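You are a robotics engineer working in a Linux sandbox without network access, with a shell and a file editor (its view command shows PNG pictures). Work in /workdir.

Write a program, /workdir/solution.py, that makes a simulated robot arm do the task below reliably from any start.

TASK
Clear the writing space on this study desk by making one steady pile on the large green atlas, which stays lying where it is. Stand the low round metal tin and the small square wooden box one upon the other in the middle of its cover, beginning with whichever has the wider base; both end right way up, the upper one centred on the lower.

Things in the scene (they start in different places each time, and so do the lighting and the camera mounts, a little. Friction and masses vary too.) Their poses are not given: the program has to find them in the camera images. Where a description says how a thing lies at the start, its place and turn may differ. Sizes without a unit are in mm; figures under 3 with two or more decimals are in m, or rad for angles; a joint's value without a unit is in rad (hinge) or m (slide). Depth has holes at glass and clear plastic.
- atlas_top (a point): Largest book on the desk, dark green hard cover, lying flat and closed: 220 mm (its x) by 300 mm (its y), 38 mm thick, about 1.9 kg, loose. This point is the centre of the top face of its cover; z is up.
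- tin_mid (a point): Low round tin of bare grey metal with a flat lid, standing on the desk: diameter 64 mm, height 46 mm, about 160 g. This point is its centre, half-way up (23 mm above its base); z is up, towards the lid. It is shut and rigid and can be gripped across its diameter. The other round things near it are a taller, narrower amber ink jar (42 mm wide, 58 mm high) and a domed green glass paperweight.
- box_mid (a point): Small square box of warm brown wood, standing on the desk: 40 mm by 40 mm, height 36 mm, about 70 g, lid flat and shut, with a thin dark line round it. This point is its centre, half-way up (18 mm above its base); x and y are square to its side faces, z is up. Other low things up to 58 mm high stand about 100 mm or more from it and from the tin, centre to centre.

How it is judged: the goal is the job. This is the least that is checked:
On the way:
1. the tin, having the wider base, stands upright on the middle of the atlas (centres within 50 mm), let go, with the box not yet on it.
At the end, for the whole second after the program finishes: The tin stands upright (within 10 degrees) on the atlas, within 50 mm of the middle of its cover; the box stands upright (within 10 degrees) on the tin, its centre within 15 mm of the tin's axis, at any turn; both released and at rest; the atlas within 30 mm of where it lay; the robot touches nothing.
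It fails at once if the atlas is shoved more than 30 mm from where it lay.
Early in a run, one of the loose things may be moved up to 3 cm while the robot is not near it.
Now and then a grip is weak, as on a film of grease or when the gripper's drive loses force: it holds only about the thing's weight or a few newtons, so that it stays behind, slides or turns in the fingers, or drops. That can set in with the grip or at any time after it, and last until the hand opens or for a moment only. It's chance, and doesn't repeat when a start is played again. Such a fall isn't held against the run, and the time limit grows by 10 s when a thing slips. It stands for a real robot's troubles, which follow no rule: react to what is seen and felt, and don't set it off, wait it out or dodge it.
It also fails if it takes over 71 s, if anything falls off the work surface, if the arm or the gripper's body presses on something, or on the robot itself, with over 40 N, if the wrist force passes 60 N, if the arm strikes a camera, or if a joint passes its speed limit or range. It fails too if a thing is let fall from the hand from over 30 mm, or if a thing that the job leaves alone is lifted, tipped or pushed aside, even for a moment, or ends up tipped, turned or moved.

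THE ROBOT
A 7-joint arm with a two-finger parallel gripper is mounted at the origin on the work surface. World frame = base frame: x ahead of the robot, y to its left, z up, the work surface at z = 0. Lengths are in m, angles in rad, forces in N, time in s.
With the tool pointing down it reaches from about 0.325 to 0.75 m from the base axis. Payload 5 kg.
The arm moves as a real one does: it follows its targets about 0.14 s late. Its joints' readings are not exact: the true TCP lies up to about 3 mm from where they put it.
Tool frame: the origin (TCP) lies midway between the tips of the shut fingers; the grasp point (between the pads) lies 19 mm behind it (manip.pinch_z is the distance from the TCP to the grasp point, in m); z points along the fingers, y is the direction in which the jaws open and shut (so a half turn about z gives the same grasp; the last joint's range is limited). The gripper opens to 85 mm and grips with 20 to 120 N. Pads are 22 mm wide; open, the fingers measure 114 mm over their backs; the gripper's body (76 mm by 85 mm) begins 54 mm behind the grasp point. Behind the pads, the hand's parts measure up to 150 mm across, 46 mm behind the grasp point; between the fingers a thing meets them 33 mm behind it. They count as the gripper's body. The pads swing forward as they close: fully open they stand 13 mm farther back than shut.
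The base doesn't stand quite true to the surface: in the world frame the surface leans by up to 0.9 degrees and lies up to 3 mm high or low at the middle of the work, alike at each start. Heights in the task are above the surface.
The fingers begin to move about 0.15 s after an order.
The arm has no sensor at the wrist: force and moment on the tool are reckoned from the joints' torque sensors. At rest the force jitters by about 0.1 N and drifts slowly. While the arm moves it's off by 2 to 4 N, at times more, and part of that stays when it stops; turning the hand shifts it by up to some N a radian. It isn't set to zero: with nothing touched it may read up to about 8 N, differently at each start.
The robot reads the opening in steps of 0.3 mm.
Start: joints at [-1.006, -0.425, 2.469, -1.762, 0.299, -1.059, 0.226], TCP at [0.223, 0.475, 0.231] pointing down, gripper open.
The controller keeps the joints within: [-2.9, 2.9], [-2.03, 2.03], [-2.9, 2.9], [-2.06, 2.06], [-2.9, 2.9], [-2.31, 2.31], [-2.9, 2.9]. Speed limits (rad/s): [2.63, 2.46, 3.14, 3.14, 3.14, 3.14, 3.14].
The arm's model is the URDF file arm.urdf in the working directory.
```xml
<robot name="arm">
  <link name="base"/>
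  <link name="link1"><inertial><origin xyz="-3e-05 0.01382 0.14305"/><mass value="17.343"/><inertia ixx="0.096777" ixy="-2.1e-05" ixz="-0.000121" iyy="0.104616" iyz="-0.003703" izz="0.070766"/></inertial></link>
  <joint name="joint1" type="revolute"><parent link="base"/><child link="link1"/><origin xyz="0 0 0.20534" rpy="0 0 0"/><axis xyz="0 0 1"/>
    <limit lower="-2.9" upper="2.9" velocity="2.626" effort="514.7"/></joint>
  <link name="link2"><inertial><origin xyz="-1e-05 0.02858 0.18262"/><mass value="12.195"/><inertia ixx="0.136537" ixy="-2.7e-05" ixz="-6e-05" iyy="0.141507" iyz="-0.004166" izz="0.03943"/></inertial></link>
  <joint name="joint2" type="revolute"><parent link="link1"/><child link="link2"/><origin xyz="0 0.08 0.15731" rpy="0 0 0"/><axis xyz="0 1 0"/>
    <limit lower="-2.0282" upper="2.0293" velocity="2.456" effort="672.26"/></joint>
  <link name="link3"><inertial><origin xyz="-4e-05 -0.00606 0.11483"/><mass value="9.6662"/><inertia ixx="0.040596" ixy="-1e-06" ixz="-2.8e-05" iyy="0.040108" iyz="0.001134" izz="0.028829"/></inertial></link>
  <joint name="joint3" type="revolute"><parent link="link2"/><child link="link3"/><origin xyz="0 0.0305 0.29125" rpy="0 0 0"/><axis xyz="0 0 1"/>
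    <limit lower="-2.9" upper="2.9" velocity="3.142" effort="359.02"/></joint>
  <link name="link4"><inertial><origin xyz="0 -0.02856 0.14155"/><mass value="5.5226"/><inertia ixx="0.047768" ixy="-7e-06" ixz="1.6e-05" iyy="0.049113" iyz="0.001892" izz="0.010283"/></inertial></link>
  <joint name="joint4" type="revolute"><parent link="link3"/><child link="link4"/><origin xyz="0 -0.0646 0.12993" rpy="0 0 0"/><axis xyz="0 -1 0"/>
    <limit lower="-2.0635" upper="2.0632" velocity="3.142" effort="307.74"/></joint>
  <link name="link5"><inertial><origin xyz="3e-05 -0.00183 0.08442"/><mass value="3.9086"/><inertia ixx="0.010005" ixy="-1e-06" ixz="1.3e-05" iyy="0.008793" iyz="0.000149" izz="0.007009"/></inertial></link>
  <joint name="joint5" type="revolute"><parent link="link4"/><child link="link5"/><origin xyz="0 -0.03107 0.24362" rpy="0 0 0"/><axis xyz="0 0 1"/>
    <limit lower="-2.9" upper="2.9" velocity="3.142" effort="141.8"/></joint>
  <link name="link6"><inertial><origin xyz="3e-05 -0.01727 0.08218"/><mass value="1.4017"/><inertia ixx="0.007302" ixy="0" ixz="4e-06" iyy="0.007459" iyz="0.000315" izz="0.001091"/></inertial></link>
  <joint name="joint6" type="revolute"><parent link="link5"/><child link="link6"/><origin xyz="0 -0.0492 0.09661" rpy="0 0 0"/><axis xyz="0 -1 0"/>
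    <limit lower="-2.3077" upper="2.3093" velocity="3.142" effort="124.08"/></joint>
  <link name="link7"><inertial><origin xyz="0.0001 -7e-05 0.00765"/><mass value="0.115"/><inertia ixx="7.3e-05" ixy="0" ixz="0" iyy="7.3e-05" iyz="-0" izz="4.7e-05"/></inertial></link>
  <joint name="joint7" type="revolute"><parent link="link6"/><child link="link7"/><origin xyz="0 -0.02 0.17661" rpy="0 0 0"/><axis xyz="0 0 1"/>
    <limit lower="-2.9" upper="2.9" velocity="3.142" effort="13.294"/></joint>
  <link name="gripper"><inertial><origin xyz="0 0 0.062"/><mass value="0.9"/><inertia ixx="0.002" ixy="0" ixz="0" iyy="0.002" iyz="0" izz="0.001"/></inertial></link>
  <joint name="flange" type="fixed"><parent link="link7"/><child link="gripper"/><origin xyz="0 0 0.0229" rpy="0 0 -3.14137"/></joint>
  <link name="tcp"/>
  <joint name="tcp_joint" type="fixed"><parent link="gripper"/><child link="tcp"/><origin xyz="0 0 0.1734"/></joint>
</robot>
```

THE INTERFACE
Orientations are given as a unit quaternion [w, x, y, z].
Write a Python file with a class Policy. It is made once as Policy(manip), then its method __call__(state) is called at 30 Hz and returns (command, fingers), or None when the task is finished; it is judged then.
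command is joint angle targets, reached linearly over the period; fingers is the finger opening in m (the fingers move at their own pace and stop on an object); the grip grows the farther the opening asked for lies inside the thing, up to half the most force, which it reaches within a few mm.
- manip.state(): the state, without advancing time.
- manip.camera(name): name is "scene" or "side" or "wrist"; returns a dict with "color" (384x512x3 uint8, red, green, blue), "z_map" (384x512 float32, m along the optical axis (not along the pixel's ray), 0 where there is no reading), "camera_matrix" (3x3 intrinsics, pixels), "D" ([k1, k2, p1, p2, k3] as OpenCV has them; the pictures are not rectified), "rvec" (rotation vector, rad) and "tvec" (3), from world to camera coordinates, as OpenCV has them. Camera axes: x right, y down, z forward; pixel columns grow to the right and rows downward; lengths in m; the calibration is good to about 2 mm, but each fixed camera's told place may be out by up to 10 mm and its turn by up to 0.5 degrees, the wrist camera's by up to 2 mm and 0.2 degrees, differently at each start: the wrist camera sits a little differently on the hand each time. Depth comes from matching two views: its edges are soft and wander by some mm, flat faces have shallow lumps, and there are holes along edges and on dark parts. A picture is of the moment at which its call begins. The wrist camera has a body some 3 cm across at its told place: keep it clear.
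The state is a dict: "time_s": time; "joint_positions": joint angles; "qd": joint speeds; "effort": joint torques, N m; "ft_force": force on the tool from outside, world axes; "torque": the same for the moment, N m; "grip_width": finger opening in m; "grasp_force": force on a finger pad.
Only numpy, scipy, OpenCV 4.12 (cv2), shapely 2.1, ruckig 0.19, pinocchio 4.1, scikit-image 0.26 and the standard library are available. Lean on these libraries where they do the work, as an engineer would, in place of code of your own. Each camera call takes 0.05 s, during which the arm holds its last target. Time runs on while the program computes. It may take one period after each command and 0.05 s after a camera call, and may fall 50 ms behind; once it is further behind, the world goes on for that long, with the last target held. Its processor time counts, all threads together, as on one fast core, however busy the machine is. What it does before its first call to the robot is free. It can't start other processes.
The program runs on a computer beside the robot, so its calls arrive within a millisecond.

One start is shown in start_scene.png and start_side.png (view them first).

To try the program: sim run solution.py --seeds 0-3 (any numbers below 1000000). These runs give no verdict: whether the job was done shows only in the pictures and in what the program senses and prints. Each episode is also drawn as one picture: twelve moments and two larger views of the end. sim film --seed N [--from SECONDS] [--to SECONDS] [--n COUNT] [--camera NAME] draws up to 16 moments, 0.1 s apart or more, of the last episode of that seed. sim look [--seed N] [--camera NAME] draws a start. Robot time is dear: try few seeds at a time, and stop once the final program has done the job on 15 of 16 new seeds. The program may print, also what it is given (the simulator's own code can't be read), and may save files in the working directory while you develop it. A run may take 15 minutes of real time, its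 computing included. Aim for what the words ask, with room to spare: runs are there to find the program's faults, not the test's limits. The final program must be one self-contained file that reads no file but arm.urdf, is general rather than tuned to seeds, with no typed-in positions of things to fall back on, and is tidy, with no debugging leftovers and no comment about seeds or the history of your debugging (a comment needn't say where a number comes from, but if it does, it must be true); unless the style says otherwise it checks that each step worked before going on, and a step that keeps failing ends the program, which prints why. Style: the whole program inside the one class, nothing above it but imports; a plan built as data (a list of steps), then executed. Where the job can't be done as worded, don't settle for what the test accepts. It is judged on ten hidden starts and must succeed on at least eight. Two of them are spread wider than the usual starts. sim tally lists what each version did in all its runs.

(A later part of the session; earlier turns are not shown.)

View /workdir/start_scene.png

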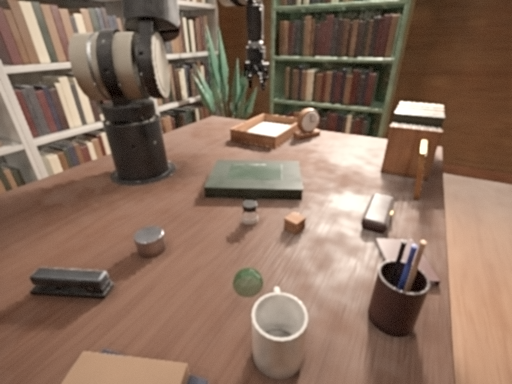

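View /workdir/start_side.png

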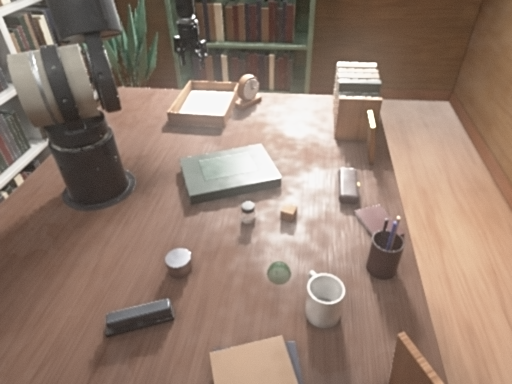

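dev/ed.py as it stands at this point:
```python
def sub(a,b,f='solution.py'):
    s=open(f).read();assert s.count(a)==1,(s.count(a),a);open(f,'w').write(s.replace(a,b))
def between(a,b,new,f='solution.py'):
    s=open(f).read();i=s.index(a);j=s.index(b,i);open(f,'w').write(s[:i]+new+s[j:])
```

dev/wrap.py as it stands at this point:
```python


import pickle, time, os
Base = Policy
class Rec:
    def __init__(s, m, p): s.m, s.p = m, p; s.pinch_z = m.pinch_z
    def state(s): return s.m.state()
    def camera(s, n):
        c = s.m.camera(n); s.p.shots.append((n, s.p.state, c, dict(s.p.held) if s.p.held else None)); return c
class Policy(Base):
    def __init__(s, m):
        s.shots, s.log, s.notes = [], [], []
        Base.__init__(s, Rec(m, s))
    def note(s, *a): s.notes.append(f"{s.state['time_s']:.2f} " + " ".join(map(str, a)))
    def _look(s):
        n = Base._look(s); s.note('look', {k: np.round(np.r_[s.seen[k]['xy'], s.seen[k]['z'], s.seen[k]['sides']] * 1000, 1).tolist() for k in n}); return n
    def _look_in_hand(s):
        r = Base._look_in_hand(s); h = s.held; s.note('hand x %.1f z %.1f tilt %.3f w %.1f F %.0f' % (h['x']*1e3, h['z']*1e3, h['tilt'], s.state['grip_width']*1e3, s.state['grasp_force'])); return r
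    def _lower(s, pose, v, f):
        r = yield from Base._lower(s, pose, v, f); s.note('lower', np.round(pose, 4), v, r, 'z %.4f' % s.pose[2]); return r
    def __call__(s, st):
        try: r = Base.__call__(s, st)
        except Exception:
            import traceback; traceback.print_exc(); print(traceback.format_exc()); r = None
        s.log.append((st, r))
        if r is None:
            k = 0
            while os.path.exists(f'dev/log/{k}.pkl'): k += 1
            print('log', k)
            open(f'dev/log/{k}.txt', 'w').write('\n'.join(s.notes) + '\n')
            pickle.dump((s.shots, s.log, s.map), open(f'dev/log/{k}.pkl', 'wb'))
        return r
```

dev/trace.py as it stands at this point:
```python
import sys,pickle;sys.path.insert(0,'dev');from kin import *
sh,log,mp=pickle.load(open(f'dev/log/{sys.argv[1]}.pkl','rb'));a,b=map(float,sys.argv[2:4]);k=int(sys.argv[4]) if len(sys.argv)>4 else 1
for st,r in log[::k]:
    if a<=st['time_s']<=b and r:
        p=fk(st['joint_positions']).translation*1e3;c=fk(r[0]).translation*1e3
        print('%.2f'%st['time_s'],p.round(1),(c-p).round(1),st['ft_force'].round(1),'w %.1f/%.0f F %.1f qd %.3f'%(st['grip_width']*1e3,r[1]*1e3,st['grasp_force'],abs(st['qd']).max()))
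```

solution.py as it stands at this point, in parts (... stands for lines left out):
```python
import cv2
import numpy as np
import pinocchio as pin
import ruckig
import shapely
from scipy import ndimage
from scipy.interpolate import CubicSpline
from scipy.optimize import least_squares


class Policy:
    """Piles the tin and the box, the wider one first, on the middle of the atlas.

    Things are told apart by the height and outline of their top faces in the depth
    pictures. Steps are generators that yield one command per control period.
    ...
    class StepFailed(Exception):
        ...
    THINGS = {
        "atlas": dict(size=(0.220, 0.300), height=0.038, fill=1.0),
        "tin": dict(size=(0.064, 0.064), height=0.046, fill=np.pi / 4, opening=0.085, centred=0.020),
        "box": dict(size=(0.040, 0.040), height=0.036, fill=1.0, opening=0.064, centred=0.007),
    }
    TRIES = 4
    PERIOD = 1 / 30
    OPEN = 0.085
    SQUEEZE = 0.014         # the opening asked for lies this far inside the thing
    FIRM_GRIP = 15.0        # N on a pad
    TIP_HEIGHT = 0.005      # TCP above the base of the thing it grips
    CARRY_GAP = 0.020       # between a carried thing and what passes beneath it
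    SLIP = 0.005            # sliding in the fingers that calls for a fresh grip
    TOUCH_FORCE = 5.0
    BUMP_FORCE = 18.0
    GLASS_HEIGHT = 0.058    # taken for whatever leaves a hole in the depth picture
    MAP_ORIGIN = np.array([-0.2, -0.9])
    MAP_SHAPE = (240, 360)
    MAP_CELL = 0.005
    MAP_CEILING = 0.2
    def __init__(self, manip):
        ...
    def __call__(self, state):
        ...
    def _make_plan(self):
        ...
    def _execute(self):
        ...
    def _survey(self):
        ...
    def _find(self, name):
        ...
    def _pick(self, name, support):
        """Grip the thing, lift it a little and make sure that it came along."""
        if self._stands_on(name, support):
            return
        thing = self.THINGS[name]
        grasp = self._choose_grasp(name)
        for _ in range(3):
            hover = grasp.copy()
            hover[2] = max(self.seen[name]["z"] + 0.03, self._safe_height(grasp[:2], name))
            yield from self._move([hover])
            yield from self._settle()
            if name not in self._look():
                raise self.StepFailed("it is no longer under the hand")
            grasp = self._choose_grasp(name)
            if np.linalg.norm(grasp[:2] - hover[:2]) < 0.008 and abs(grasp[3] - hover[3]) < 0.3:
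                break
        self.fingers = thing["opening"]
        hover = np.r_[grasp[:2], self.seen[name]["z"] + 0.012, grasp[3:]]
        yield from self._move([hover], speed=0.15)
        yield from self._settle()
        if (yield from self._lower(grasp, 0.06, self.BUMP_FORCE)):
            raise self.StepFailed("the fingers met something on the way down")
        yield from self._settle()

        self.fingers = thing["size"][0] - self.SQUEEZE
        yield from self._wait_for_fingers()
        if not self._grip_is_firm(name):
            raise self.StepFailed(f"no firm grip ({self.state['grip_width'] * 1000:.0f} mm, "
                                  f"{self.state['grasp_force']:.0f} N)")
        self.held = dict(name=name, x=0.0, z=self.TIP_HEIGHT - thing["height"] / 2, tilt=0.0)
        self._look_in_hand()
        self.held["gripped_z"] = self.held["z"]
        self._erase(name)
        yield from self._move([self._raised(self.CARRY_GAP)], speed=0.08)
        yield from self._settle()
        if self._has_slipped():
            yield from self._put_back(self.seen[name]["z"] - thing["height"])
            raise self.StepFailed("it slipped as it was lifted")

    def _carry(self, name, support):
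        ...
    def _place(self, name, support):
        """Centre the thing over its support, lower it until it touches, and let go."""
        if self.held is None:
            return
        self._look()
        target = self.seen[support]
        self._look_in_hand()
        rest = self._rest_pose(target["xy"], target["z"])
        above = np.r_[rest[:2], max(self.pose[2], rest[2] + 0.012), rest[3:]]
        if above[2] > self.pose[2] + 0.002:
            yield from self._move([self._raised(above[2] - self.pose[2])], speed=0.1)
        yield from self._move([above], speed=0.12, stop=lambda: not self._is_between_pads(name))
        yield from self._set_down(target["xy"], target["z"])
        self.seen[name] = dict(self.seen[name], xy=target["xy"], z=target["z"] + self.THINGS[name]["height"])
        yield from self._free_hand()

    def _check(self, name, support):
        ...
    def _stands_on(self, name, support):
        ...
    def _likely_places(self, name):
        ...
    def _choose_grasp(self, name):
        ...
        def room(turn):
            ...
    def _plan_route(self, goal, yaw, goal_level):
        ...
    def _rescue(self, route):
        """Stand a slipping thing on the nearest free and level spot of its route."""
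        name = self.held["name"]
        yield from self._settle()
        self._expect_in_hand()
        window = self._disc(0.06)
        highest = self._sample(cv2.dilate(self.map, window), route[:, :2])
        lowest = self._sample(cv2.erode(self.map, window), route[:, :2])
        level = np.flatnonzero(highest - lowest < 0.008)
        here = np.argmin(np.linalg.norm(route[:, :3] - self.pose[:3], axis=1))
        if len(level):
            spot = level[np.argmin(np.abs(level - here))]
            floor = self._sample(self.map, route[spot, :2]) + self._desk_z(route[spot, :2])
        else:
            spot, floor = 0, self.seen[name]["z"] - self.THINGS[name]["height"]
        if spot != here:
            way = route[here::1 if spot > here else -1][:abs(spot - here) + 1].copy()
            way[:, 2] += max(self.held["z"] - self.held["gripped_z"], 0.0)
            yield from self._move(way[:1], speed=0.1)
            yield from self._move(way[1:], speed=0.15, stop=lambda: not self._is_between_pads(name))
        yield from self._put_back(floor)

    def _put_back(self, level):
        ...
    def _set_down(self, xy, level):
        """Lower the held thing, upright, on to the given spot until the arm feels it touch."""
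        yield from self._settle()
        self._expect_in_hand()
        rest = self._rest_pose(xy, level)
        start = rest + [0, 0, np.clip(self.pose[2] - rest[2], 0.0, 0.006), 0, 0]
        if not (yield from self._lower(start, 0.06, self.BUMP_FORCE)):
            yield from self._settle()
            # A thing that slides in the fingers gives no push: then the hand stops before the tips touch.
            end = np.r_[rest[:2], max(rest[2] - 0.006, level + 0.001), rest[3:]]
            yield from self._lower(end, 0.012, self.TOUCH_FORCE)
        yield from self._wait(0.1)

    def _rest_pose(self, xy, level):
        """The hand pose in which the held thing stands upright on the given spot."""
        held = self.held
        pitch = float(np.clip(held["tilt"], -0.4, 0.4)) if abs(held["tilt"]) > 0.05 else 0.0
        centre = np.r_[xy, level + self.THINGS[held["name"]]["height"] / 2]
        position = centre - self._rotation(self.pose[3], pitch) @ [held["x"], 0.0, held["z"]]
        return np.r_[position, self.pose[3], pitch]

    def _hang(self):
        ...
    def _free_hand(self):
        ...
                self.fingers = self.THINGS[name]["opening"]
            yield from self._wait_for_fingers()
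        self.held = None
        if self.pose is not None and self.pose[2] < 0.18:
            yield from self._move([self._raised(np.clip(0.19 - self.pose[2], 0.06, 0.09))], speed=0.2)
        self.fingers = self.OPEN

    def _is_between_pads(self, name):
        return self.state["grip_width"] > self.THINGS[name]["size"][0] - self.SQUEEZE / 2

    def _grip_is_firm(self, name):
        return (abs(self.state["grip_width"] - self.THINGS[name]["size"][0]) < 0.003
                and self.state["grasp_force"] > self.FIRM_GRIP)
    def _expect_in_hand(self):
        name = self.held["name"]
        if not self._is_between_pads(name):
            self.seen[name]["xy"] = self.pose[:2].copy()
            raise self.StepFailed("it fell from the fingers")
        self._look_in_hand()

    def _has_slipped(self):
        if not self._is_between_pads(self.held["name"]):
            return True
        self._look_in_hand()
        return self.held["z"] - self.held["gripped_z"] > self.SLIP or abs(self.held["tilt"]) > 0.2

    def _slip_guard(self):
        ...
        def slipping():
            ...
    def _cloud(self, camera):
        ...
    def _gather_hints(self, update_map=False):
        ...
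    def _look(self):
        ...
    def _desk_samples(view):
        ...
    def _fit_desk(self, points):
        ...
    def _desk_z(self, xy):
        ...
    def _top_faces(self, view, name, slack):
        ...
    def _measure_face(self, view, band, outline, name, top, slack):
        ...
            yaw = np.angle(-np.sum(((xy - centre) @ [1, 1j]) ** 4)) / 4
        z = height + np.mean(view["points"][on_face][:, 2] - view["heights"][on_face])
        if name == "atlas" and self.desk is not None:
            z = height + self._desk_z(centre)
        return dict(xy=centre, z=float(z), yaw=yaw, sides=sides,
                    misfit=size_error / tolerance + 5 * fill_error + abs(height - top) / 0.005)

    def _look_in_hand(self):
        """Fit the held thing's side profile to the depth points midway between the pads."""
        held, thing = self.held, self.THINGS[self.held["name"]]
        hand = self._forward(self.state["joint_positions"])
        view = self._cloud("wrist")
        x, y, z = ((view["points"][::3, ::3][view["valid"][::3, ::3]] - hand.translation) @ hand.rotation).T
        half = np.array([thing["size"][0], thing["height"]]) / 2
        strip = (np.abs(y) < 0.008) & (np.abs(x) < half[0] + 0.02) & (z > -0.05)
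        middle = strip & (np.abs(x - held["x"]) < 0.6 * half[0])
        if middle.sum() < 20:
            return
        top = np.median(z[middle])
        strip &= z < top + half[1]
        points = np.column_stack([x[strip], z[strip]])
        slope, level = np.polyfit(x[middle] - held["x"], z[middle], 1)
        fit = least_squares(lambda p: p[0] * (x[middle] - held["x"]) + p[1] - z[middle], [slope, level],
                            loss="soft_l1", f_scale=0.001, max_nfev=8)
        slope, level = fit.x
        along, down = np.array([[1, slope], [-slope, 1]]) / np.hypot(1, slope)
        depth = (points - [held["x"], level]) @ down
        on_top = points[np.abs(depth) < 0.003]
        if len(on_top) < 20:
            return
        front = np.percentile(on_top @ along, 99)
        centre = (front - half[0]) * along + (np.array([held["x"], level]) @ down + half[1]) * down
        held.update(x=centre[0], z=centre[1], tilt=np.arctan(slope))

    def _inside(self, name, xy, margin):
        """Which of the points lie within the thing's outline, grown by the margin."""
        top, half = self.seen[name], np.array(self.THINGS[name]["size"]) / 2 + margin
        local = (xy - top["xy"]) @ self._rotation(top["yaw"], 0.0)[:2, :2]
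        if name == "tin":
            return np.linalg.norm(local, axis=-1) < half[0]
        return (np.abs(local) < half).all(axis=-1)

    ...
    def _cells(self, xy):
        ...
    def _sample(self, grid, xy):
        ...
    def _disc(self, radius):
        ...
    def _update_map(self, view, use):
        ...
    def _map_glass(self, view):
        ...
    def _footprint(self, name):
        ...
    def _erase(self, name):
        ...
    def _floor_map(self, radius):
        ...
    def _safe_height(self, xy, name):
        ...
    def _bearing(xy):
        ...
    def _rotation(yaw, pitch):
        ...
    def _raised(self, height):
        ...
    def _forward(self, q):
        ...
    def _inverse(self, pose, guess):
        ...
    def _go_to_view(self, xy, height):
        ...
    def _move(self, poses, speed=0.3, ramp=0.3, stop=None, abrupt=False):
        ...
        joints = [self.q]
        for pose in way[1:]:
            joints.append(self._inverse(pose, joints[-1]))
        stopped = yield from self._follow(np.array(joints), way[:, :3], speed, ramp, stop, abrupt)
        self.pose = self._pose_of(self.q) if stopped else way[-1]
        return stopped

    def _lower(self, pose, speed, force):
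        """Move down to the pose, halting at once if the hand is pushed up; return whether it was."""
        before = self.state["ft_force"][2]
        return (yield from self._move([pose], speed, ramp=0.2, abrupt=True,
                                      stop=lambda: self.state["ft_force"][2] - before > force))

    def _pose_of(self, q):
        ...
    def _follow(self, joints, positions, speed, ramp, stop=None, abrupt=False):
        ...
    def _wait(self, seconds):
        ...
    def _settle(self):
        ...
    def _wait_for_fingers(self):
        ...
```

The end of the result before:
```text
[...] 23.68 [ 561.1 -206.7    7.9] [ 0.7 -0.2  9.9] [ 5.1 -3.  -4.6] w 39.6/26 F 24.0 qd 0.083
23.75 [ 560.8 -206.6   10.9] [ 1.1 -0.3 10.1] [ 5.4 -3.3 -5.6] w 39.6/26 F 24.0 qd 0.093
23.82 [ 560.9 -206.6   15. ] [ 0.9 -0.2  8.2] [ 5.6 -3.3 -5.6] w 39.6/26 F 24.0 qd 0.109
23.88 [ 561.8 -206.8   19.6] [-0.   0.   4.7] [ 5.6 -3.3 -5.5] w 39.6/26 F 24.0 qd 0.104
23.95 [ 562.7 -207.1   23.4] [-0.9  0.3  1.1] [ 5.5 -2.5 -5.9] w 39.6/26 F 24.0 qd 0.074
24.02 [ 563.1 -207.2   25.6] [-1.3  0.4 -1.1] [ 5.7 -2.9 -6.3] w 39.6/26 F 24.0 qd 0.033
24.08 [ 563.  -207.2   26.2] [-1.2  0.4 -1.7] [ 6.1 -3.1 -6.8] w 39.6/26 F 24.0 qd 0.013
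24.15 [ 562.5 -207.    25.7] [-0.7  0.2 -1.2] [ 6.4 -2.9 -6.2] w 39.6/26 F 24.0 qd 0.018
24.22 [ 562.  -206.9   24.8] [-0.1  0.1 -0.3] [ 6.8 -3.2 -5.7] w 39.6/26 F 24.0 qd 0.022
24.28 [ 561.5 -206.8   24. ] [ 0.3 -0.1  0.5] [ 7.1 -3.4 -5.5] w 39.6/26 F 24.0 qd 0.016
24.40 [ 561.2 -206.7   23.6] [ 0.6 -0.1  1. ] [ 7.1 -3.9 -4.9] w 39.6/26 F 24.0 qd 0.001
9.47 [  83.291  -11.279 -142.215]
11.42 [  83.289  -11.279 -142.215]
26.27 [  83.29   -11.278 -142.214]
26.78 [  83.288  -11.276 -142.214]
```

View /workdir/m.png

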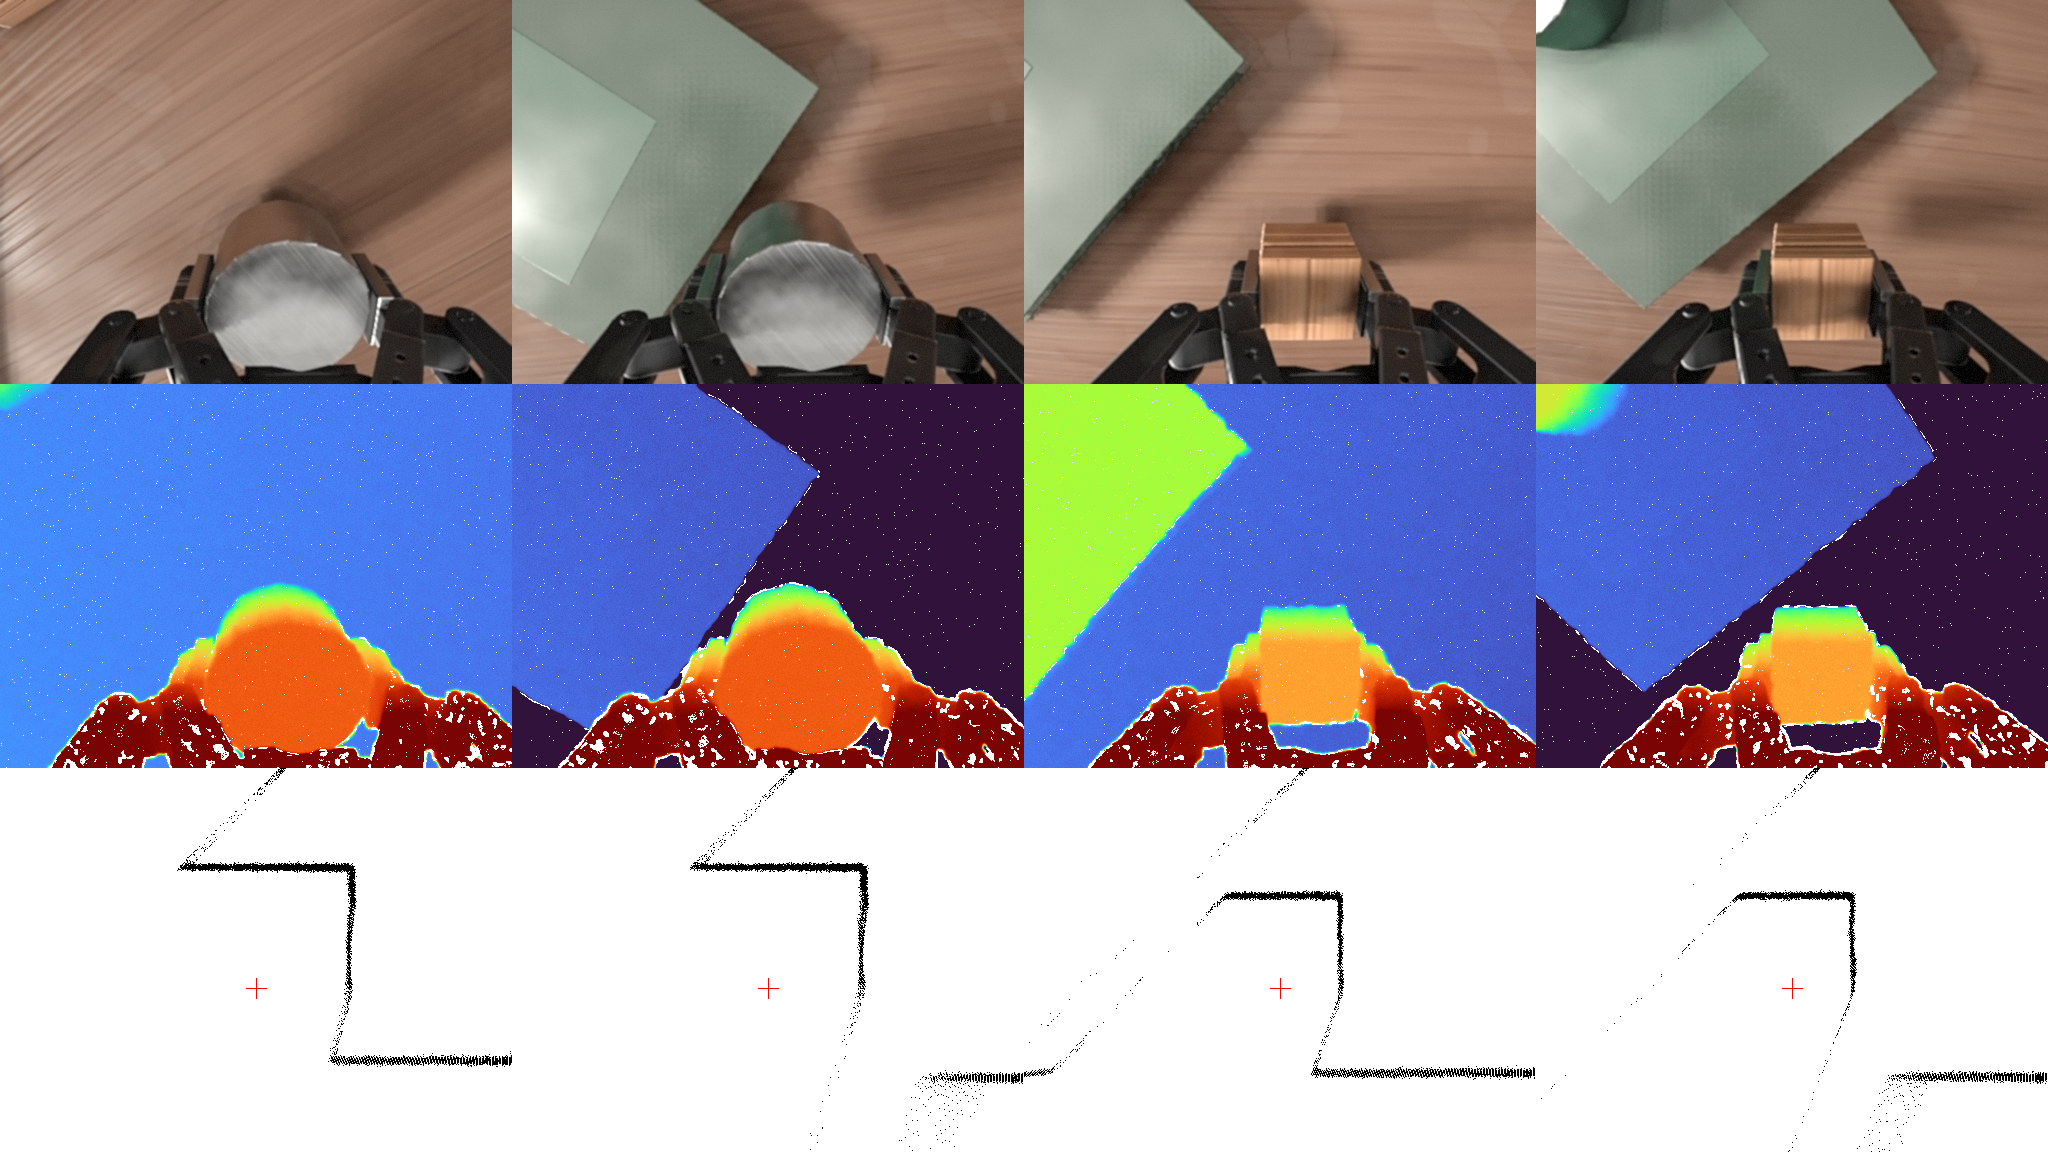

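```bash
cd /workdir; cat > /tmp/e.py <<'E'
import sys;sys.path.insert(0,'dev');from ed import *
between('    def _look_in_hand(','    def _inside(','''    def _look_in_hand(self):
        """Measure how the held thing lies, from its top face's profile midway between the pads."""
        thing = self.THINGS[self.held["name"]]
        half_width, half_height = thing["size"][0] / 2, thing["height"] / 2
        hand = self._forward(self.state["joint_positions"])
        view = self._cloud("wrist")
        local = (view["points"][::2, ::2][view["valid"][::2, ::2]] - hand.translation) @ hand.rotation
        x, y, z = local.T
        profile = local[(np.abs(y) < 0.008) & (np.abs(x) < half_width + 0.015) & (z > -0.05) & (z < 0.005)][:, ::2]
        if len(profile) < 100:
            return False
        tilts = np.linspace(-0.6, 0.6, 31)
        depths = profile @ [-np.sin(tilts), np.cos(tilts)]
        votes, edges = zip(*(np.histogram(column, 50, (-0.08, 0.02)) for column in depths.T))
        best, level = np.unravel_index(np.argmax(votes), np.shape(votes))
        face = profile[np.abs(depths[:, best] - edges[0][level:level + 2].mean()) < 0.002]
        if len(face) < 50:
            return False
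        line = cv2.fitLine((face * 1000).astype(np.float32), cv2.DIST_HUBER, 0.5, 0.01, 0.001).ravel()
        tilt = np.arctan(line[1] / line[0])
        along, down = np.array([np.cos(tilt), np.sin(tilt)]), np.array([-np.sin(tilt), np.cos(tilt)])
        x, z = ((np.percentile(face @ along, 98) - half_width) * along
                + (np.median(face @ down) + half_height) * down)
        self.held.update(x=x, z=z, tilt=tilt)
        return True

''')
sub('from scipy.optimize import least_squares\n','')
sub('''        self.fingers = thing["size"][0] - self.SQUEEZE
        yield from self._wait_for_fingers()
''','''        yield from self._close_on(thing["size"][0])
''')
sub('''    def _is_between_pads(''','''    def _close_on(self, width):
        """Close gently. The pads swing forward as they close, so the hand rises to match."""
        self.fingers = width + 0.005
        yield from self._wait(0.2)
        self.pose = self._raised(0.004)
        openings = np.linspace(self.fingers, width - 0.007, 18)
        for self.q, self.fingers in zip(np.linspace(self.q, self._inverse(self.pose, self.q), 18), openings):
            yield self.q, self.fingers
        self.fingers = width - self.SQUEEZE
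        yield from self._wait(0.2)

    def _is_between_pads(''')
sub('''        self._look_in_hand()
        self.held["gripped_z"]''','''        self._expect_in_hand()
        self.held["gripped_z"]''')
sub('TIP_HEIGHT = 0.005 ','TIP_HEIGHT = 0.004 ')
sub('TOUCH_FORCE = 5.0','TOUCH_FORCE = 3.5')
between('        rest = self._rest_pose(xy, level)\n        start','    def _rest_pose','''        rest = self._rest_pose(xy, level)
        # Contact is stiff, so the last few millimetres are crept. The fingertips never go down to the level.
        lowest = level + 0.001 + 0.012 * abs(np.sin(rest[4]))
        start = np.r_[rest[:2], max(min(rest[2] + 0.003, self.pose[2]), lowest), rest[3:]]
        end = np.r_[rest[:2], max(start[2] - 0.007, lowest), rest[3:]]
        if not (yield from self._lower(start, 0.04, 0.6, self.BUMP_FORCE)):
            yield from self._settle()
            yield from self._lower(end, 0.0035, 0.15, self.TOUCH_FORCE)

''')
sub('def _lower(self, pose, speed, force)','def _lower(self, pose, speed, ramp, force)')
sub('speed, ramp=0.2, abrupt','speed, ramp, abrupt')
sub('self._lower(grasp, 0.06, self','self._lower(grasp, 0.06, 0.4, self')
sub('''        if not self._is_between_pads(name):
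            self.seen[name]["xy"] = self.pose[:2].copy()
            raise self.StepFailed("it fell from the fingers")
        self._look_in_hand()
''','''        if not (self._is_between_pads(name) and self._look_in_hand()):
            self.seen[name]["xy"] = self.pose[:2].copy()
            raise self.StepFailed("it is no longer in the fingers")
''')
sub('''        if not self._is_between_pads(self.held["name"]):
            return True
        self._look_in_hand()
''','''        if not (self._is_between_pads(self.held["name"]) and self._look_in_hand()):
            return True
''')
sub('''        target = self.seen[support]
        self._look_in_hand()
''','''        target = self.seen[support]
        self._expect_in_hand()
''')
sub('def _lower(s, pose, v, f)','def _lower(s, pose, v, a, f)','dev/wrap.py')
sub('Base._lower(s, pose, v, f)','Base._lower(s, pose, v, a, f)','dev/wrap.py')
sub('''s.notes.append(f"{s.state['time_s']:.2f} " + " ".join(map(str, a)))''','''s.notes.append(f"{s.state['time_s']:.2f} " + " ".join(map(str, a))); open('dev/log/all.txt', 'a').write(s.notes[-1] + '\\n')''','dev/wrap.py')
E
python3 /tmp/e.py; cat > dev/off2.py <<'E'
import sys,pickle,time;sys.path.insert(0,'.')
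import numpy as np
from solution import Policy
class M:
    def camera(s,n): return s.c
m=M();p=Policy(m)
for n,st,c,h in pickle.load(open(f'dev/log/{sys.argv[1]}.pkl','rb'))[0]:
    if h:
        m.c=c;p.state=st;p.held=dict(h);t=time.process_time();r=p._look_in_hand();print(round(st['time_s'],2),r,np.round([p.held[k]*1e3 for k in('x','z','tilt')],1),round(time.process_time()-t,3))
E
python3 dev/off2.py 0; rm dev/log/*; cat solution.py dev/wrap.py > dev/run.py; sim run dev/run.py --seeds 0-1; cat dev/log/all.txt
```

```text
8.42 True [ -0.5 -17.5   5.6] 0.025
9.47 True [ -0.9 -17.2   5. ] 0.007
10.38 True [ -0.6 -17.3   5.1] 0.008
10.9 True [ -0.6 -17.3   5.3] 0.008
11.42 True [ -0.8 -17.3   4.2] 0.008
11.93 True [ -0.9 -17.3   6.6] 0.008
12.45 True [ -0.6 -17.2   4.6] 0.009
12.83 True [ -0.6 -17.3   5.9] 0.008
12.83 True [ -0.4 -17.3   4.2] 0.008
13.23 True [ -0.5 -17.2   4.5] 0.008
23.27 True [ -0.2 -12.4   0.2] 0.007
24.32 True [ -0.1 -12.7   0.5] 0.007
25.23 True [ -0.2 -12.7  -0.5] 0.007
25.75 True [  0.  -12.7   1.8] 0.008
26.27 True [ -0.2 -12.7   1.7] 0.008
26.78 True [ -0.  -12.7  -0.2] 0.009
seed 0: ran (36.62 s, 0.07 s of it while the program computed)
  peaks (forces smoothed over 0.04 s; joint_speed as a share of its limit): {'wrist_N': 18.99, 'joint_speed': 0.5}
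  printed:
    18.6 s: the tin stands on the atlas, 0.5 mm off centre.
    35.2 s: the box stands on the tin, 1.4 mm off centre.
    35.2 s: the pile stands.
    log 0
seed 1: ran (39.43 s)
  peaks (forces smoothed over 0.04 s; joint_speed as a share of its limit): {'wrist_N': 17.12, 'joint_speed': 0.5}
  printed:
    19.4 s: the tin stands on the atlas, 0.4 mm off centre.
    38.1 s: the box stands on the tin, 0.9 mm off centre.
    38.1 s: the pile stands.
    log 1
seed 0 drawn, picture: /workdir/pics/film_9_0.png
seed 1 drawn, picture: /workdir/pics/film_9_1.png
2 run
2.60 look {'atlas': [487.1, 247.9, 40.5, 305.6, 223.5]}
2.60 look {'atlas': [516.6, 102.9, 39.3, 303.6, 223.0], 'tin': [371.8, -247.2, 42.6, 67.4, 61.9], 'box': [562.0, -206.6, 32.9, 42.2, 35.4]}
4.32 look {'tin': [383.1, -234.8, 44.8, 61.7, 60.9], 'box': [563.3, -205.9, 35.8, 41.7, 42.5]}
4.45 look {'tin': [510.1, -212.7, 45.1, 60.7, 60.6], 'box': [507.4, -331.9, 33.8, 42.4, 42.0]}
5.67 look {'tin': [381.6, -235.0, 45.0, 62.4, 65.9]}
5.77 look {'tin': [509.9, -213.2, 45.4, 63.4, 65.2], 'box': [507.2, -333.5, 34.0, 43.1, 42.4]}
7.82 lower [ 0.3816 -0.235   0.003  -0.5521  0.    ] 0.06 False z 0.0030
7.92 lower [ 0.5099 -0.2132  0.0034 -0.5706  0.    ] 0.06 False z 0.0034
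9.05 hand x -0.5 z -17.1 tilt 0.005 w 62.9 F 66
10.10 hand x -0.5 z -17.1 tilt 0.005 w 62.9 F 66
8.95 hand x -0.5 z -16.9 tilt 0.005 w 62.9 F 66
10.00 hand x -0.5 z -16.9 tilt 0.004 w 63.1 F 44
10.95 hand x -0.5 z -17.1 tilt 0.005 w 62.9 F 67
10.85 hand x -0.5 z -17.0 tilt 0.003 w 63.1 F 44
11.47 hand x -0.5 z -17.1 tilt 0.005 w 62.9 F 67
11.37 hand x -0.5 z -17.0 tilt 0.003 w 63.1 F 44
11.98 hand x -0.5 z -17.1 tilt 0.005 w 62.9 F 67
11.88 hand x -0.4 z -16.9 tilt 0.003 w 63.1 F 44
12.50 hand x -0.4 z -17.1 tilt 0.004 w 62.9 F 67
12.40 hand x -0.6 z -17.0 tilt 0.004 w 63.1 F 44
13.02 hand x -0.6 z -17.1 tilt 0.006 w 62.9 F 67
12.92 hand x -0.6 z -16.9 tilt 0.003 w 63.1 F 44
13.53 hand x -0.6 z -17.1 tilt 0.005 w 62.9 F 67
13.30 look {}
13.95 look {}
13.30 hand x -0.2 z -17.1 tilt 0.006 w 63.1 F 44
13.95 hand x -0.9 z -17.4 tilt 0.004 w 62.9 F 67
13.67 hand x -0.5 z -17.0 tilt 0.004 w 63.1 F 44
14.42 hand x -0.7 z -17.1 tilt 0.007 w 62.9 F 67
14.95 lower [0.5171 0.103  0.0483 0.1966 0.    ] 0.04 False z 0.0483
15.70 lower [0.4878 0.2482 0.0494 0.4708 0.    ] 0.04 False z 0.0494
15.85 lower [0.5171 0.103  0.0413 0.1966 0.    ] 0.0035 True z 0.0465
16.73 lower [0.4878 0.2482 0.0424 0.4708 0.    ] 0.0035 True z 0.0473
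18.55 look {'atlas': [517.1, 102.8, 39.3, 303.4, 223.0], 'tin': [517.5, 102.4, 85.6, 59.1, 61.2], 'box': [562.2, -205.7, 33.3, 39.3, 34.8]}
19.40 look {'atlas': [487.0, 249.3, 40.5, 302.9, 222.3], 'tin': [487.4, 249.4, 86.6, 58.5, 61.9]}
20.13 look {'box': [562.9, -205.8, 34.9, 40.9, 40.7]}
21.55 look {'box': [507.3, -333.2, 33.9, 40.3, 38.2]}
21.48 look {'box': [561.6, -207.2, 35.5, 41.0, 43.0]}
23.10 look {'box': [506.4, -333.8, 34.3, 44.1, 39.5]}
23.47 lower [ 0.5616 -0.2072  0.0035 -0.1304  0.    ] 0.06 False z 0.0035
25.08 lower [ 0.5064 -0.3338  0.0023  0.5447  0.    ] 0.06 False z 0.0023
24.60 hand x 0.3 z -12.3 tilt 0.002 w 39.3 F 60
26.22 hand x 0.2 z -12.2 tilt -0.009 w 39.3 F 60
27.23 hand x 0.5 z -12.2 tilt -0.006 w 39.3 F 60
25.62 hand x 0.5 z -12.3 tilt 0.000 w 39.3 F 60
28.22 hand x 0.2 z -12.1 tilt -0.008 w 39.3 F 60
26.47 hand x 0.2 z -12.3 tilt -0.003 w 39.3 F 60
26.98 hand x 0.4 z -12.3 tilt -0.003 w 39.3 F 60
28.73 hand x 0.1 z -12.2 tilt -0.009 w 39.3 F 60
27.50 hand x 0.4 z -12.3 tilt -0.001 w 39.3 F 60
29.25 hand x 0.5 z -12.2 tilt -0.007 w 39.3 F 60
28.02 hand x 0.5 z -12.3 tilt 0.001 w 39.3 F 60
29.77 hand x 0.5 z -12.2 tilt -0.008 w 39.3 F 60
28.53 hand x 0.4 z -12.3 tilt 0.001 w 39.3 F 60
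30.28 hand x 0.1 z -12.2 tilt -0.008 w 39.3 F 60
29.22 look {'tin': [517.8, 101.6, 86.1, 63.9, 63.3]}
30.80 hand x 0.2 z -12.2 tilt -0.008 w 39.3 F 60
29.22 hand x 0.7 z -12.4 tilt -0.000 w 39.3 F 60
31.32 hand x 0.2 z -12.2 tilt -0.009 w 39.3 F 60
30.42 hand x 0.4 z -12.3 tilt 0.001 w 39.3 F 60
31.93 look {'tin': [487.3, 248.7, 87.1, 62.9, 64.3]}
31.93 hand x 0.3 z -12.3 tilt -0.009 w 39.3 F 60
31.67 lower [0.5174 0.1016 0.0948 0.1954 0.    ] 0.04 False z 0.0948
33.30 hand x 0.3 z -12.2 tilt -0.003 w 39.3 F 60
32.90 lower [0.5174 0.1016 0.0878 0.1954 0.    ] 0.0035 True z 0.0919
34.52 lower [0.487  0.2486 0.0959 0.473  0.    ] 0.04 False z 0.0959
35.78 lower [0.487  0.2486 0.0889 0.473  0.    ] 0.0035 True z 0.0930
35.20 look {'atlas': [517.1, 101.3, 39.8, 306.1, 223.7], 'box': [518.8, 100.7, 121.7, 40.7, 40.6]}
38.08 look {'atlas': [486.8, 248.2, 40.9, 304.9, 224.1], 'box': [488.0, 249.4, 122.7, 41.4, 39.0]}
```

View /workdir/pics/film_9_1.png

```bash
cd /workdir; python3 dev/trace.py 1 8.0 10.3 2;echo;  python3 dev/trace.py 1 16.5 17.2 1; echo; python3 dev/trace.py 0 23.9 24.7 1; sim tally
```

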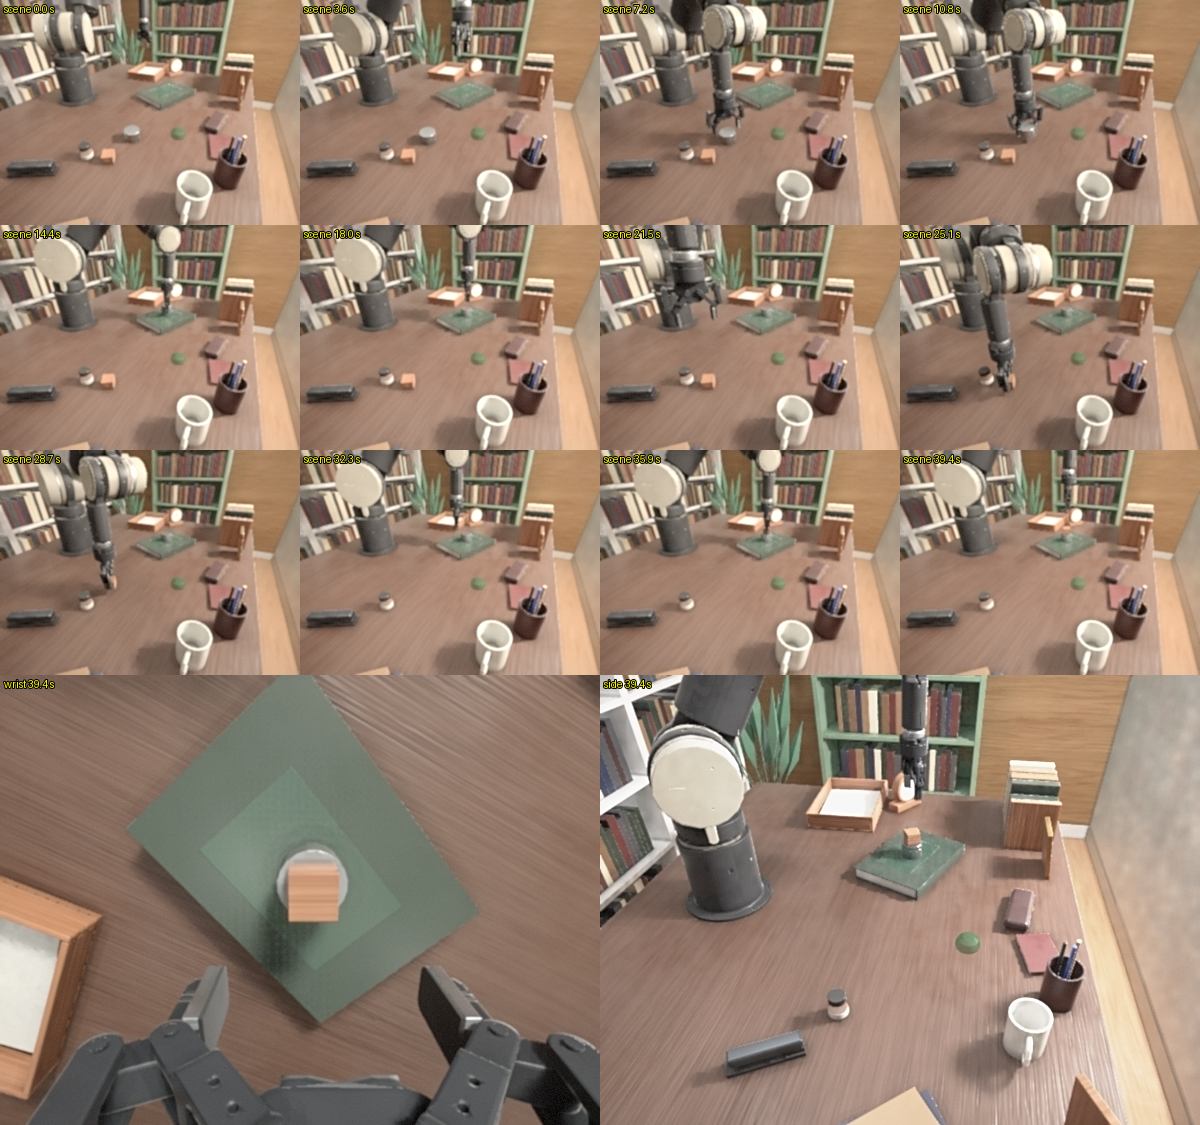

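```text
8.05 [ 509.9 -213.1    3.5] [ 0.  -0.1 -0.1] [-5.  -1.4  1.7] w 85.1/69 F 0.0 qd 0.003
8.12 [ 510.  -213.2    3.6] [-0.1 -0.1 -0.1] [-5.  -1.4  1.8] w 85.1/69 F 0.0 qd 0.002
8.18 [ 510.1 -213.2    3.6] [-0.2 -0.  -0.2] [-4.8 -1.3  1.8] w 85.1/69 F 0.0 qd 0.001
8.25 [ 510.1 -213.2    3.6] [-0.2 -0.  -0.2] [-4.9 -1.3  1.6] w 79.4/69 F 0.0 qd 0.002
8.32 [ 510.1 -213.2    3.6] [-0.2 -0.   0.3] [-5.  -1.3  1.5] w 70.5/68 F 0.0 qd 0.001
8.38 [ 510.1 -213.2    3.6] [-0.2 -0.   0.7] [-5.  -1.3  1.7] w 69.1/66 F 0.0 qd 0.001
8.45 [ 510.2 -213.2    3.7] [-0.2 -0.   1.1] [-5.  -1.2  1.4] w 68.6/65 F 0.0 qd 0.005
8.52 [ 510.3 -213.2    4. ] [-0.4  0.   1.3] [-5.1 -1.2  1.5] w 67.2/63 F 0.0 qd 0.011
8.58 [ 510.3 -213.2    4.4] [-0.3  0.   1.4] [-5.2 -1.3  1.2] w 65.6/62 F 0.0 qd 0.021
8.65 [ 510.1 -213.2    5. ] [-0.2 -0.   1.3] [-5.4 -1.3  1.1] w 64.2/61 F 0.0 qd 0.017
8.72 [ 510.1 -213.2    5.6] [-0.2 -0.   1.2] [-5.4 -1.1 -1.2] w 63.4/59 F 34.1 qd 0.016
8.78 [ 510.1 -213.2    6.1] [-0.1 -0.   1.1] [-5.2 -0.8 -1.3] w 62.9/58 F 66.5 qd 0.016
8.85 [ 510.  -213.1    6.5] [-0.1 -0.1  0.9] [-5.4 -0.9 -1.1] w 62.9/50 F 66.5 qd 0.015
8.92 [ 509.9 -213.1    6.9] [ 0.  -0.1  0.5] [-5.7 -1.  -1.1] w 62.9/50 F 66.5 qd 0.013
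8.98 [ 509.9 -213.1    7.3] [ 0.1 -0.1  0.2] [-5.6 -0.9 -1.4] w 62.9/50 F 66.5 qd 0.008
9.05 [ 509.9 -213.1    7.4] [ 0.  -0.1  0. ] [-5.5 -1.  -1.5] w 62.9/50 F 66.5 qd 0.003
9.17 [ 509.8 -213.1    7.4] [ 0.1 -0.1  0.3] [-5.5 -1.2 -1.5] w 62.9/50 F 66.5 qd 0.002
9.23 [ 509.8 -213.1    7.4] [ 0.1 -0.1  1.6] [-5.4 -1.1 -1.4] w 62.9/50 F 66.5 qd 0.003
9.30 [ 509.6 -213.     7.5] [ 0.3 -0.2  4. ] [-5.4 -0.8 -1.6] w 62.9/50 F 66.5 qd 0.015
9.37 [ 509.2 -212.9    7.9] [ 0.8 -0.3  7. ] [-5.4 -1.  -1.7] w 62.9/50 F 66.5 qd 0.043
9.43 [ 508.7 -212.7    9.3] [ 1.2 -0.5  9.5] [-5.5 -1.3 -2.4] w 62.9/50 F 66.5 qd 0.072
9.50 [ 508.7 -212.7   12. ] [ 1.3 -0.5 10.4] [-5.  -1.6 -2.3] w 62.9/50 F 66.5 qd 0.093
9.57 [ 509.1 -212.9   16. ] [ 0.8 -0.3  9.2] [-5.2 -0.9 -2.3] w 62.9/50 F 66.5 qd 0.113
9.63 [ 509.9 -213.1   20.5] [ 0.  -0.1  6.3] [-5.8 -0.5 -1.6] w 62.9/50 F 66.5 qd 0.117
9.70 [ 510.7 -213.4   24.7] [-0.8  0.2  2.7] [-4.8 -0.  -1.3] w 62.9/50 F 66.5 qd 0.095
9.77 [ 511.3 -213.5   27.7] [-1.4  0.3 -0.3] [-5.9 -0.2 -0.8] w 62.9/50 F 66.5 qd 0.057
9.83 [ 511.4 -213.6   29. ] [-1.5  0.4 -1.6] [-6.3 -0.5 -1.2] w 62.9/50 F 66.5 qd 0.019
9.90 [ 511.  -213.5   28.9] [-1.1  0.3 -1.4] [-6.6 -0.4 -1.5] w 62.9/50 F 66.5 qd 0.014
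9.97 [ 510.4 -213.3   28.1] [-0.5  0.1 -0.7] [-6.5 -0.9 -1.9] w 62.9/50 F 66.5 qd 0.024
10.03 [ 509.9 -213.1   27.3] [ 0.1 -0.1  0.2] [-6.2 -0.9 -1.4] w 62.9/50 F 66.5 qd 0.021
10.10 [ 509.5 -213.    26.7] [ 0.4 -0.2  0.8] [-6.  -1.  -1.2] w 62.9/50 F 66.5 qd 0.010
10.22 [ 509.4 -213.    26.5] [ 0.5 -0.2  1.4] [-5.7 -1.1 -1. ] w 62.9/50 F 66.5 qd 0.002
10.28 [ 509.4 -213.    26.6] [ 0.5 -0.2  2.4] [-5.7 -1.2 -1. ] w 62.9/50 F 66.5 qd 0.005

16.50 [487.7 248.2  48. ] [ 0.   0.1 -0.5] [-3.1 -3.3 -3.2] w 62.9/50 F 66.7 qd 0.008
16.53 [487.7 248.2  47.9] [ 0.   0.  -0.5] [-3.2 -3.1 -3.1] w 62.9/50 F 66.7 qd 0.008
16.57 [487.8 248.2  47.8] [ 0.   0.  -0.5] [-3.3 -3.2 -3.1] w 62.9/50 F 66.7 qd 0.006
16.60 [487.8 248.2  47.7] [ 0.   0.  -0.5] [-3.2 -3.1 -2.9] w 62.9/50 F 66.7 qd 0.009
16.63 [487.8 248.2  47.6] [ 0.   0.  -0.6] [-3.3 -3.  -2.9] w 62.9/50 F 66.7 qd 0.005
16.67 [487.8 248.2  47.5] [-0.   0.  -0.6] [-3.5 -3.1 -2.8] w 62.9/50 F 66.7 qd 0.008
16.70 [487.8 248.2  47.4] [-0.   0.  -0.6] [-3.7 -3.2 -2.3] w 62.9/50 F 66.7 qd 0.007
16.73 [487.8 248.2  47.3] [0. 0. 0.] [-4.9 -3.8  1.9] w 62.9/85 F 66.8 qd 0.005
16.77 [487.7 248.2  47.2] [0.  0.  0.1] [-6.4 -4.   6.4] w 62.9/85 F 67.3 qd 0.004
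16.80 [487.7 248.2  47.2] [0.1 0.  0.1] [-7.6 -4.3 10.1] w 62.9/85 F 67.6 qd 0.002
16.83 [487.7 248.2  47.1] [0.1 0.  0.1] [-7.8 -4.3 10.4] w 62.9/85 F 67.7 qd 0.002
16.87 [487.7 248.2  47.1] [0.1 0.  0.1] [-7.8 -4.3 10.6] w 62.9/85 F 67.7 qd 0.002
16.90 [487.7 248.2  47.1] [0.1 0.  0.2] [-3.3 -3.2 -1.8] w 64.2/85 F 1.7 qd 0.004
16.93 [487.8 248.2  47.1] [0.  0.  0.1] [-3.5 -3.2 -0.4] w 68.6/85 F 0.0 qd 0.002
16.97 [487.8 248.2  47.1] [0.  0.  0.1] [-3.6 -3.3 -0.8] w 73.2/85 F 0.0 qd 0.002
17.00 [487.8 248.2  47.1] [0.  0.  0.2] [-3.7 -3.3 -0.8] w 77.8/85 F 0.0 qd 0.001
17.03 [487.8 248.2  47.1] [0.  0.  0.2] [-3.6 -3.4 -0.7] w 82.1/85 F 0.0 qd 0.001
17.07 [487.8 248.2  47.1] [0.  0.  0.1] [-3.7 -3.3 -0.7] w 84.6/85 F 0.0 qd 0.002
17.10 [487.8 248.2  47.1] [0.  0.  0.2] [-3.7 -3.3 -0.8] w 85.1/85 F 0.0 qd 0.001
17.13 [487.8 248.2  47.1] [0.  0.  0.2] [-3.7 -3.3 -0.7] w 85.1/85 F 0.0 qd 0.001
17.17 [487.8 248.2  47.1] [0.  0.  0.2] [-3.7 -3.4 -0.7] w 85.1/85 F 0.0 qd 0.001
17.20 [487.8 248.2  47.1] [0.  0.  0.1] [-3.6 -3.3 -0.7] w 85.1/85 F 0.0 qd 0.001

23.90 [ 561.6 -207.4    3.6] [0.  0.2 0.6] [ 5.2 -2.8 -2.2] w 45.3/43 F 0.0 qd 0.001
23.93 [ 561.6 -207.4    3.6] [-0.   0.2  0.9] [ 5.2 -2.7 -2.3] w 45.0/42 F 0.0 qd 0.002
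23.97 [ 561.7 -207.3    3.6] [-0.   0.1  1. ] [ 5.  -2.7 -2.4] w 45.0/41 F 0.0 qd 0.005
24.00 [ 561.7 -207.3    3.7] [-0.1  0.1  1.2] [ 5.1 -2.9 -2.5] w 44.4/41 F 0.0 qd 0.007
24.03 [ 561.8 -207.3    3.9] [-0.2  0.1  1.3] [ 5.4 -2.9 -2.7] w 43.9/40 F 0.0 qd 0.008
24.07 [ 561.9 -207.3    4.1] [-0.3  0.1  1.3] [ 5.4 -3.  -3.1] w 43.1/39 F 0.0 qd 0.011
24.10 [ 562.  -207.3    4.3] [-0.4  0.1  1.3] [ 5.6 -3.  -3.2] w 42.5/39 F 0.0 qd 0.012
24.13 [ 562.  -207.3    4.6] [-0.4  0.1  1.3] [ 5.6 -3.  -3.3] w 41.7/38 F 0.0 qd 0.020
24.17 [ 561.9 -207.3    4.9] [-0.3  0.1  1.2] [ 5.6 -3.  -3.2] w 40.9/37 F 0.0 qd 0.019
24.20 [ 561.8 -207.2    5.2] [-0.2  0.1  1.2] [ 5.7 -3.5 -3.3] w 40.4/37 F 0.2 qd 0.017
24.23 [ 561.8 -207.2    5.4] [-0.2  0.   1.1] [ 6.1 -3.2 -4. ] w 39.8/36 F 16.0 qd 0.016
24.27 [ 561.8 -207.2    5.7] [-0.2  0.   1.1] [ 6.1 -3.2 -4.1] w 39.6/35 F 38.0 qd 0.015
24.30 [ 561.8 -207.2    6. ] [-0.2  0.   1.1] [ 6.1 -3.4 -4.1] w 39.3/34 F 58.7 qd 0.014
24.33 [ 561.7 -207.2    6.2] [-0.1  0.   1.1] [ 6.2 -3.6 -4. ] w 39.3/34 F 60.2 qd 0.014
24.37 [ 561.7 -207.2    6.4] [-0.1  0.   1.1] [ 6.4 -3.7 -3.9] w 39.3/33 F 60.2 qd 0.014
24.40 [ 561.6 -207.2    6.6] [-0.  -0.   0.9] [ 6.2 -3.7 -3.9] w 39.3/26 F 60.2 qd 0.017
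24.43 [ 561.6 -207.2    6.8] [ 0.  -0.   0.7] [ 6.2 -3.8 -3.8] w 39.3/26 F 60.2 qd 0.015
24.47 [ 561.5 -207.2    7. ] [ 0.1 -0.   0.5] [ 5.9 -3.7 -4. ] w 39.3/26 F 60.2 qd 0.014
24.50 [ 561.5 -207.2    7.2] [ 0.1 -0.   0.3] [ 5.8 -3.6 -4.1] w 39.3/26 F 60.2 qd 0.008
24.53 [ 561.5 -207.2    7.3] [ 0.1 -0.   0.2] [ 5.8 -3.4 -4. ] w 39.3/26 F 60.2 qd 0.007
24.57 [ 561.5 -207.2    7.5] [ 0.1 -0.   0.1] [ 5.9 -3.2 -4. ] w 39.3/26 F 60.2 qd 0.005
24.60 [ 561.5 -207.2    7.5] [ 0.1 -0.   0. ] [ 5.9 -3.2 -4. ] w 39.3/26 F 60.2 qd 0.004
24.68 [ 561.5 -207.2    7.5] [ 0.1 -0.   0.1] [ 5.8 -3.1 -3.9] w 39.3/26 F 60.2 qd 0.003
version 1, dev/p0.py: 1 runs, on seeds 0; peak wrist force 0 N, highest fall 0 mm, largest shift of a thing to be left alone 0 mm
version 2, dev/p1.py: 3 runs, on seeds 1,4,6; peak wrist force 1 N, highest fall 0 mm, largest shift of a thing to be left alone 0 mm
version 3, dev/run.py: 2 runs, on seeds 0-1; peak wrist force 64 N, highest fall 0 mm, largest shift of a thing to be left alone 0 mm
version 4, dev/run.py: 1 runs, on seeds 0; peak wrist force 54 N, highest fall 0 mm, largest shift of a thing to be left alone 0 mm
version 5, dev/run.py: 2 runs, on seeds 0-1; peak wrist force 19 N, highest fall 0 mm, largest shift of a thing to be left alone 0 mm
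The program as it stands hasn't run.
```

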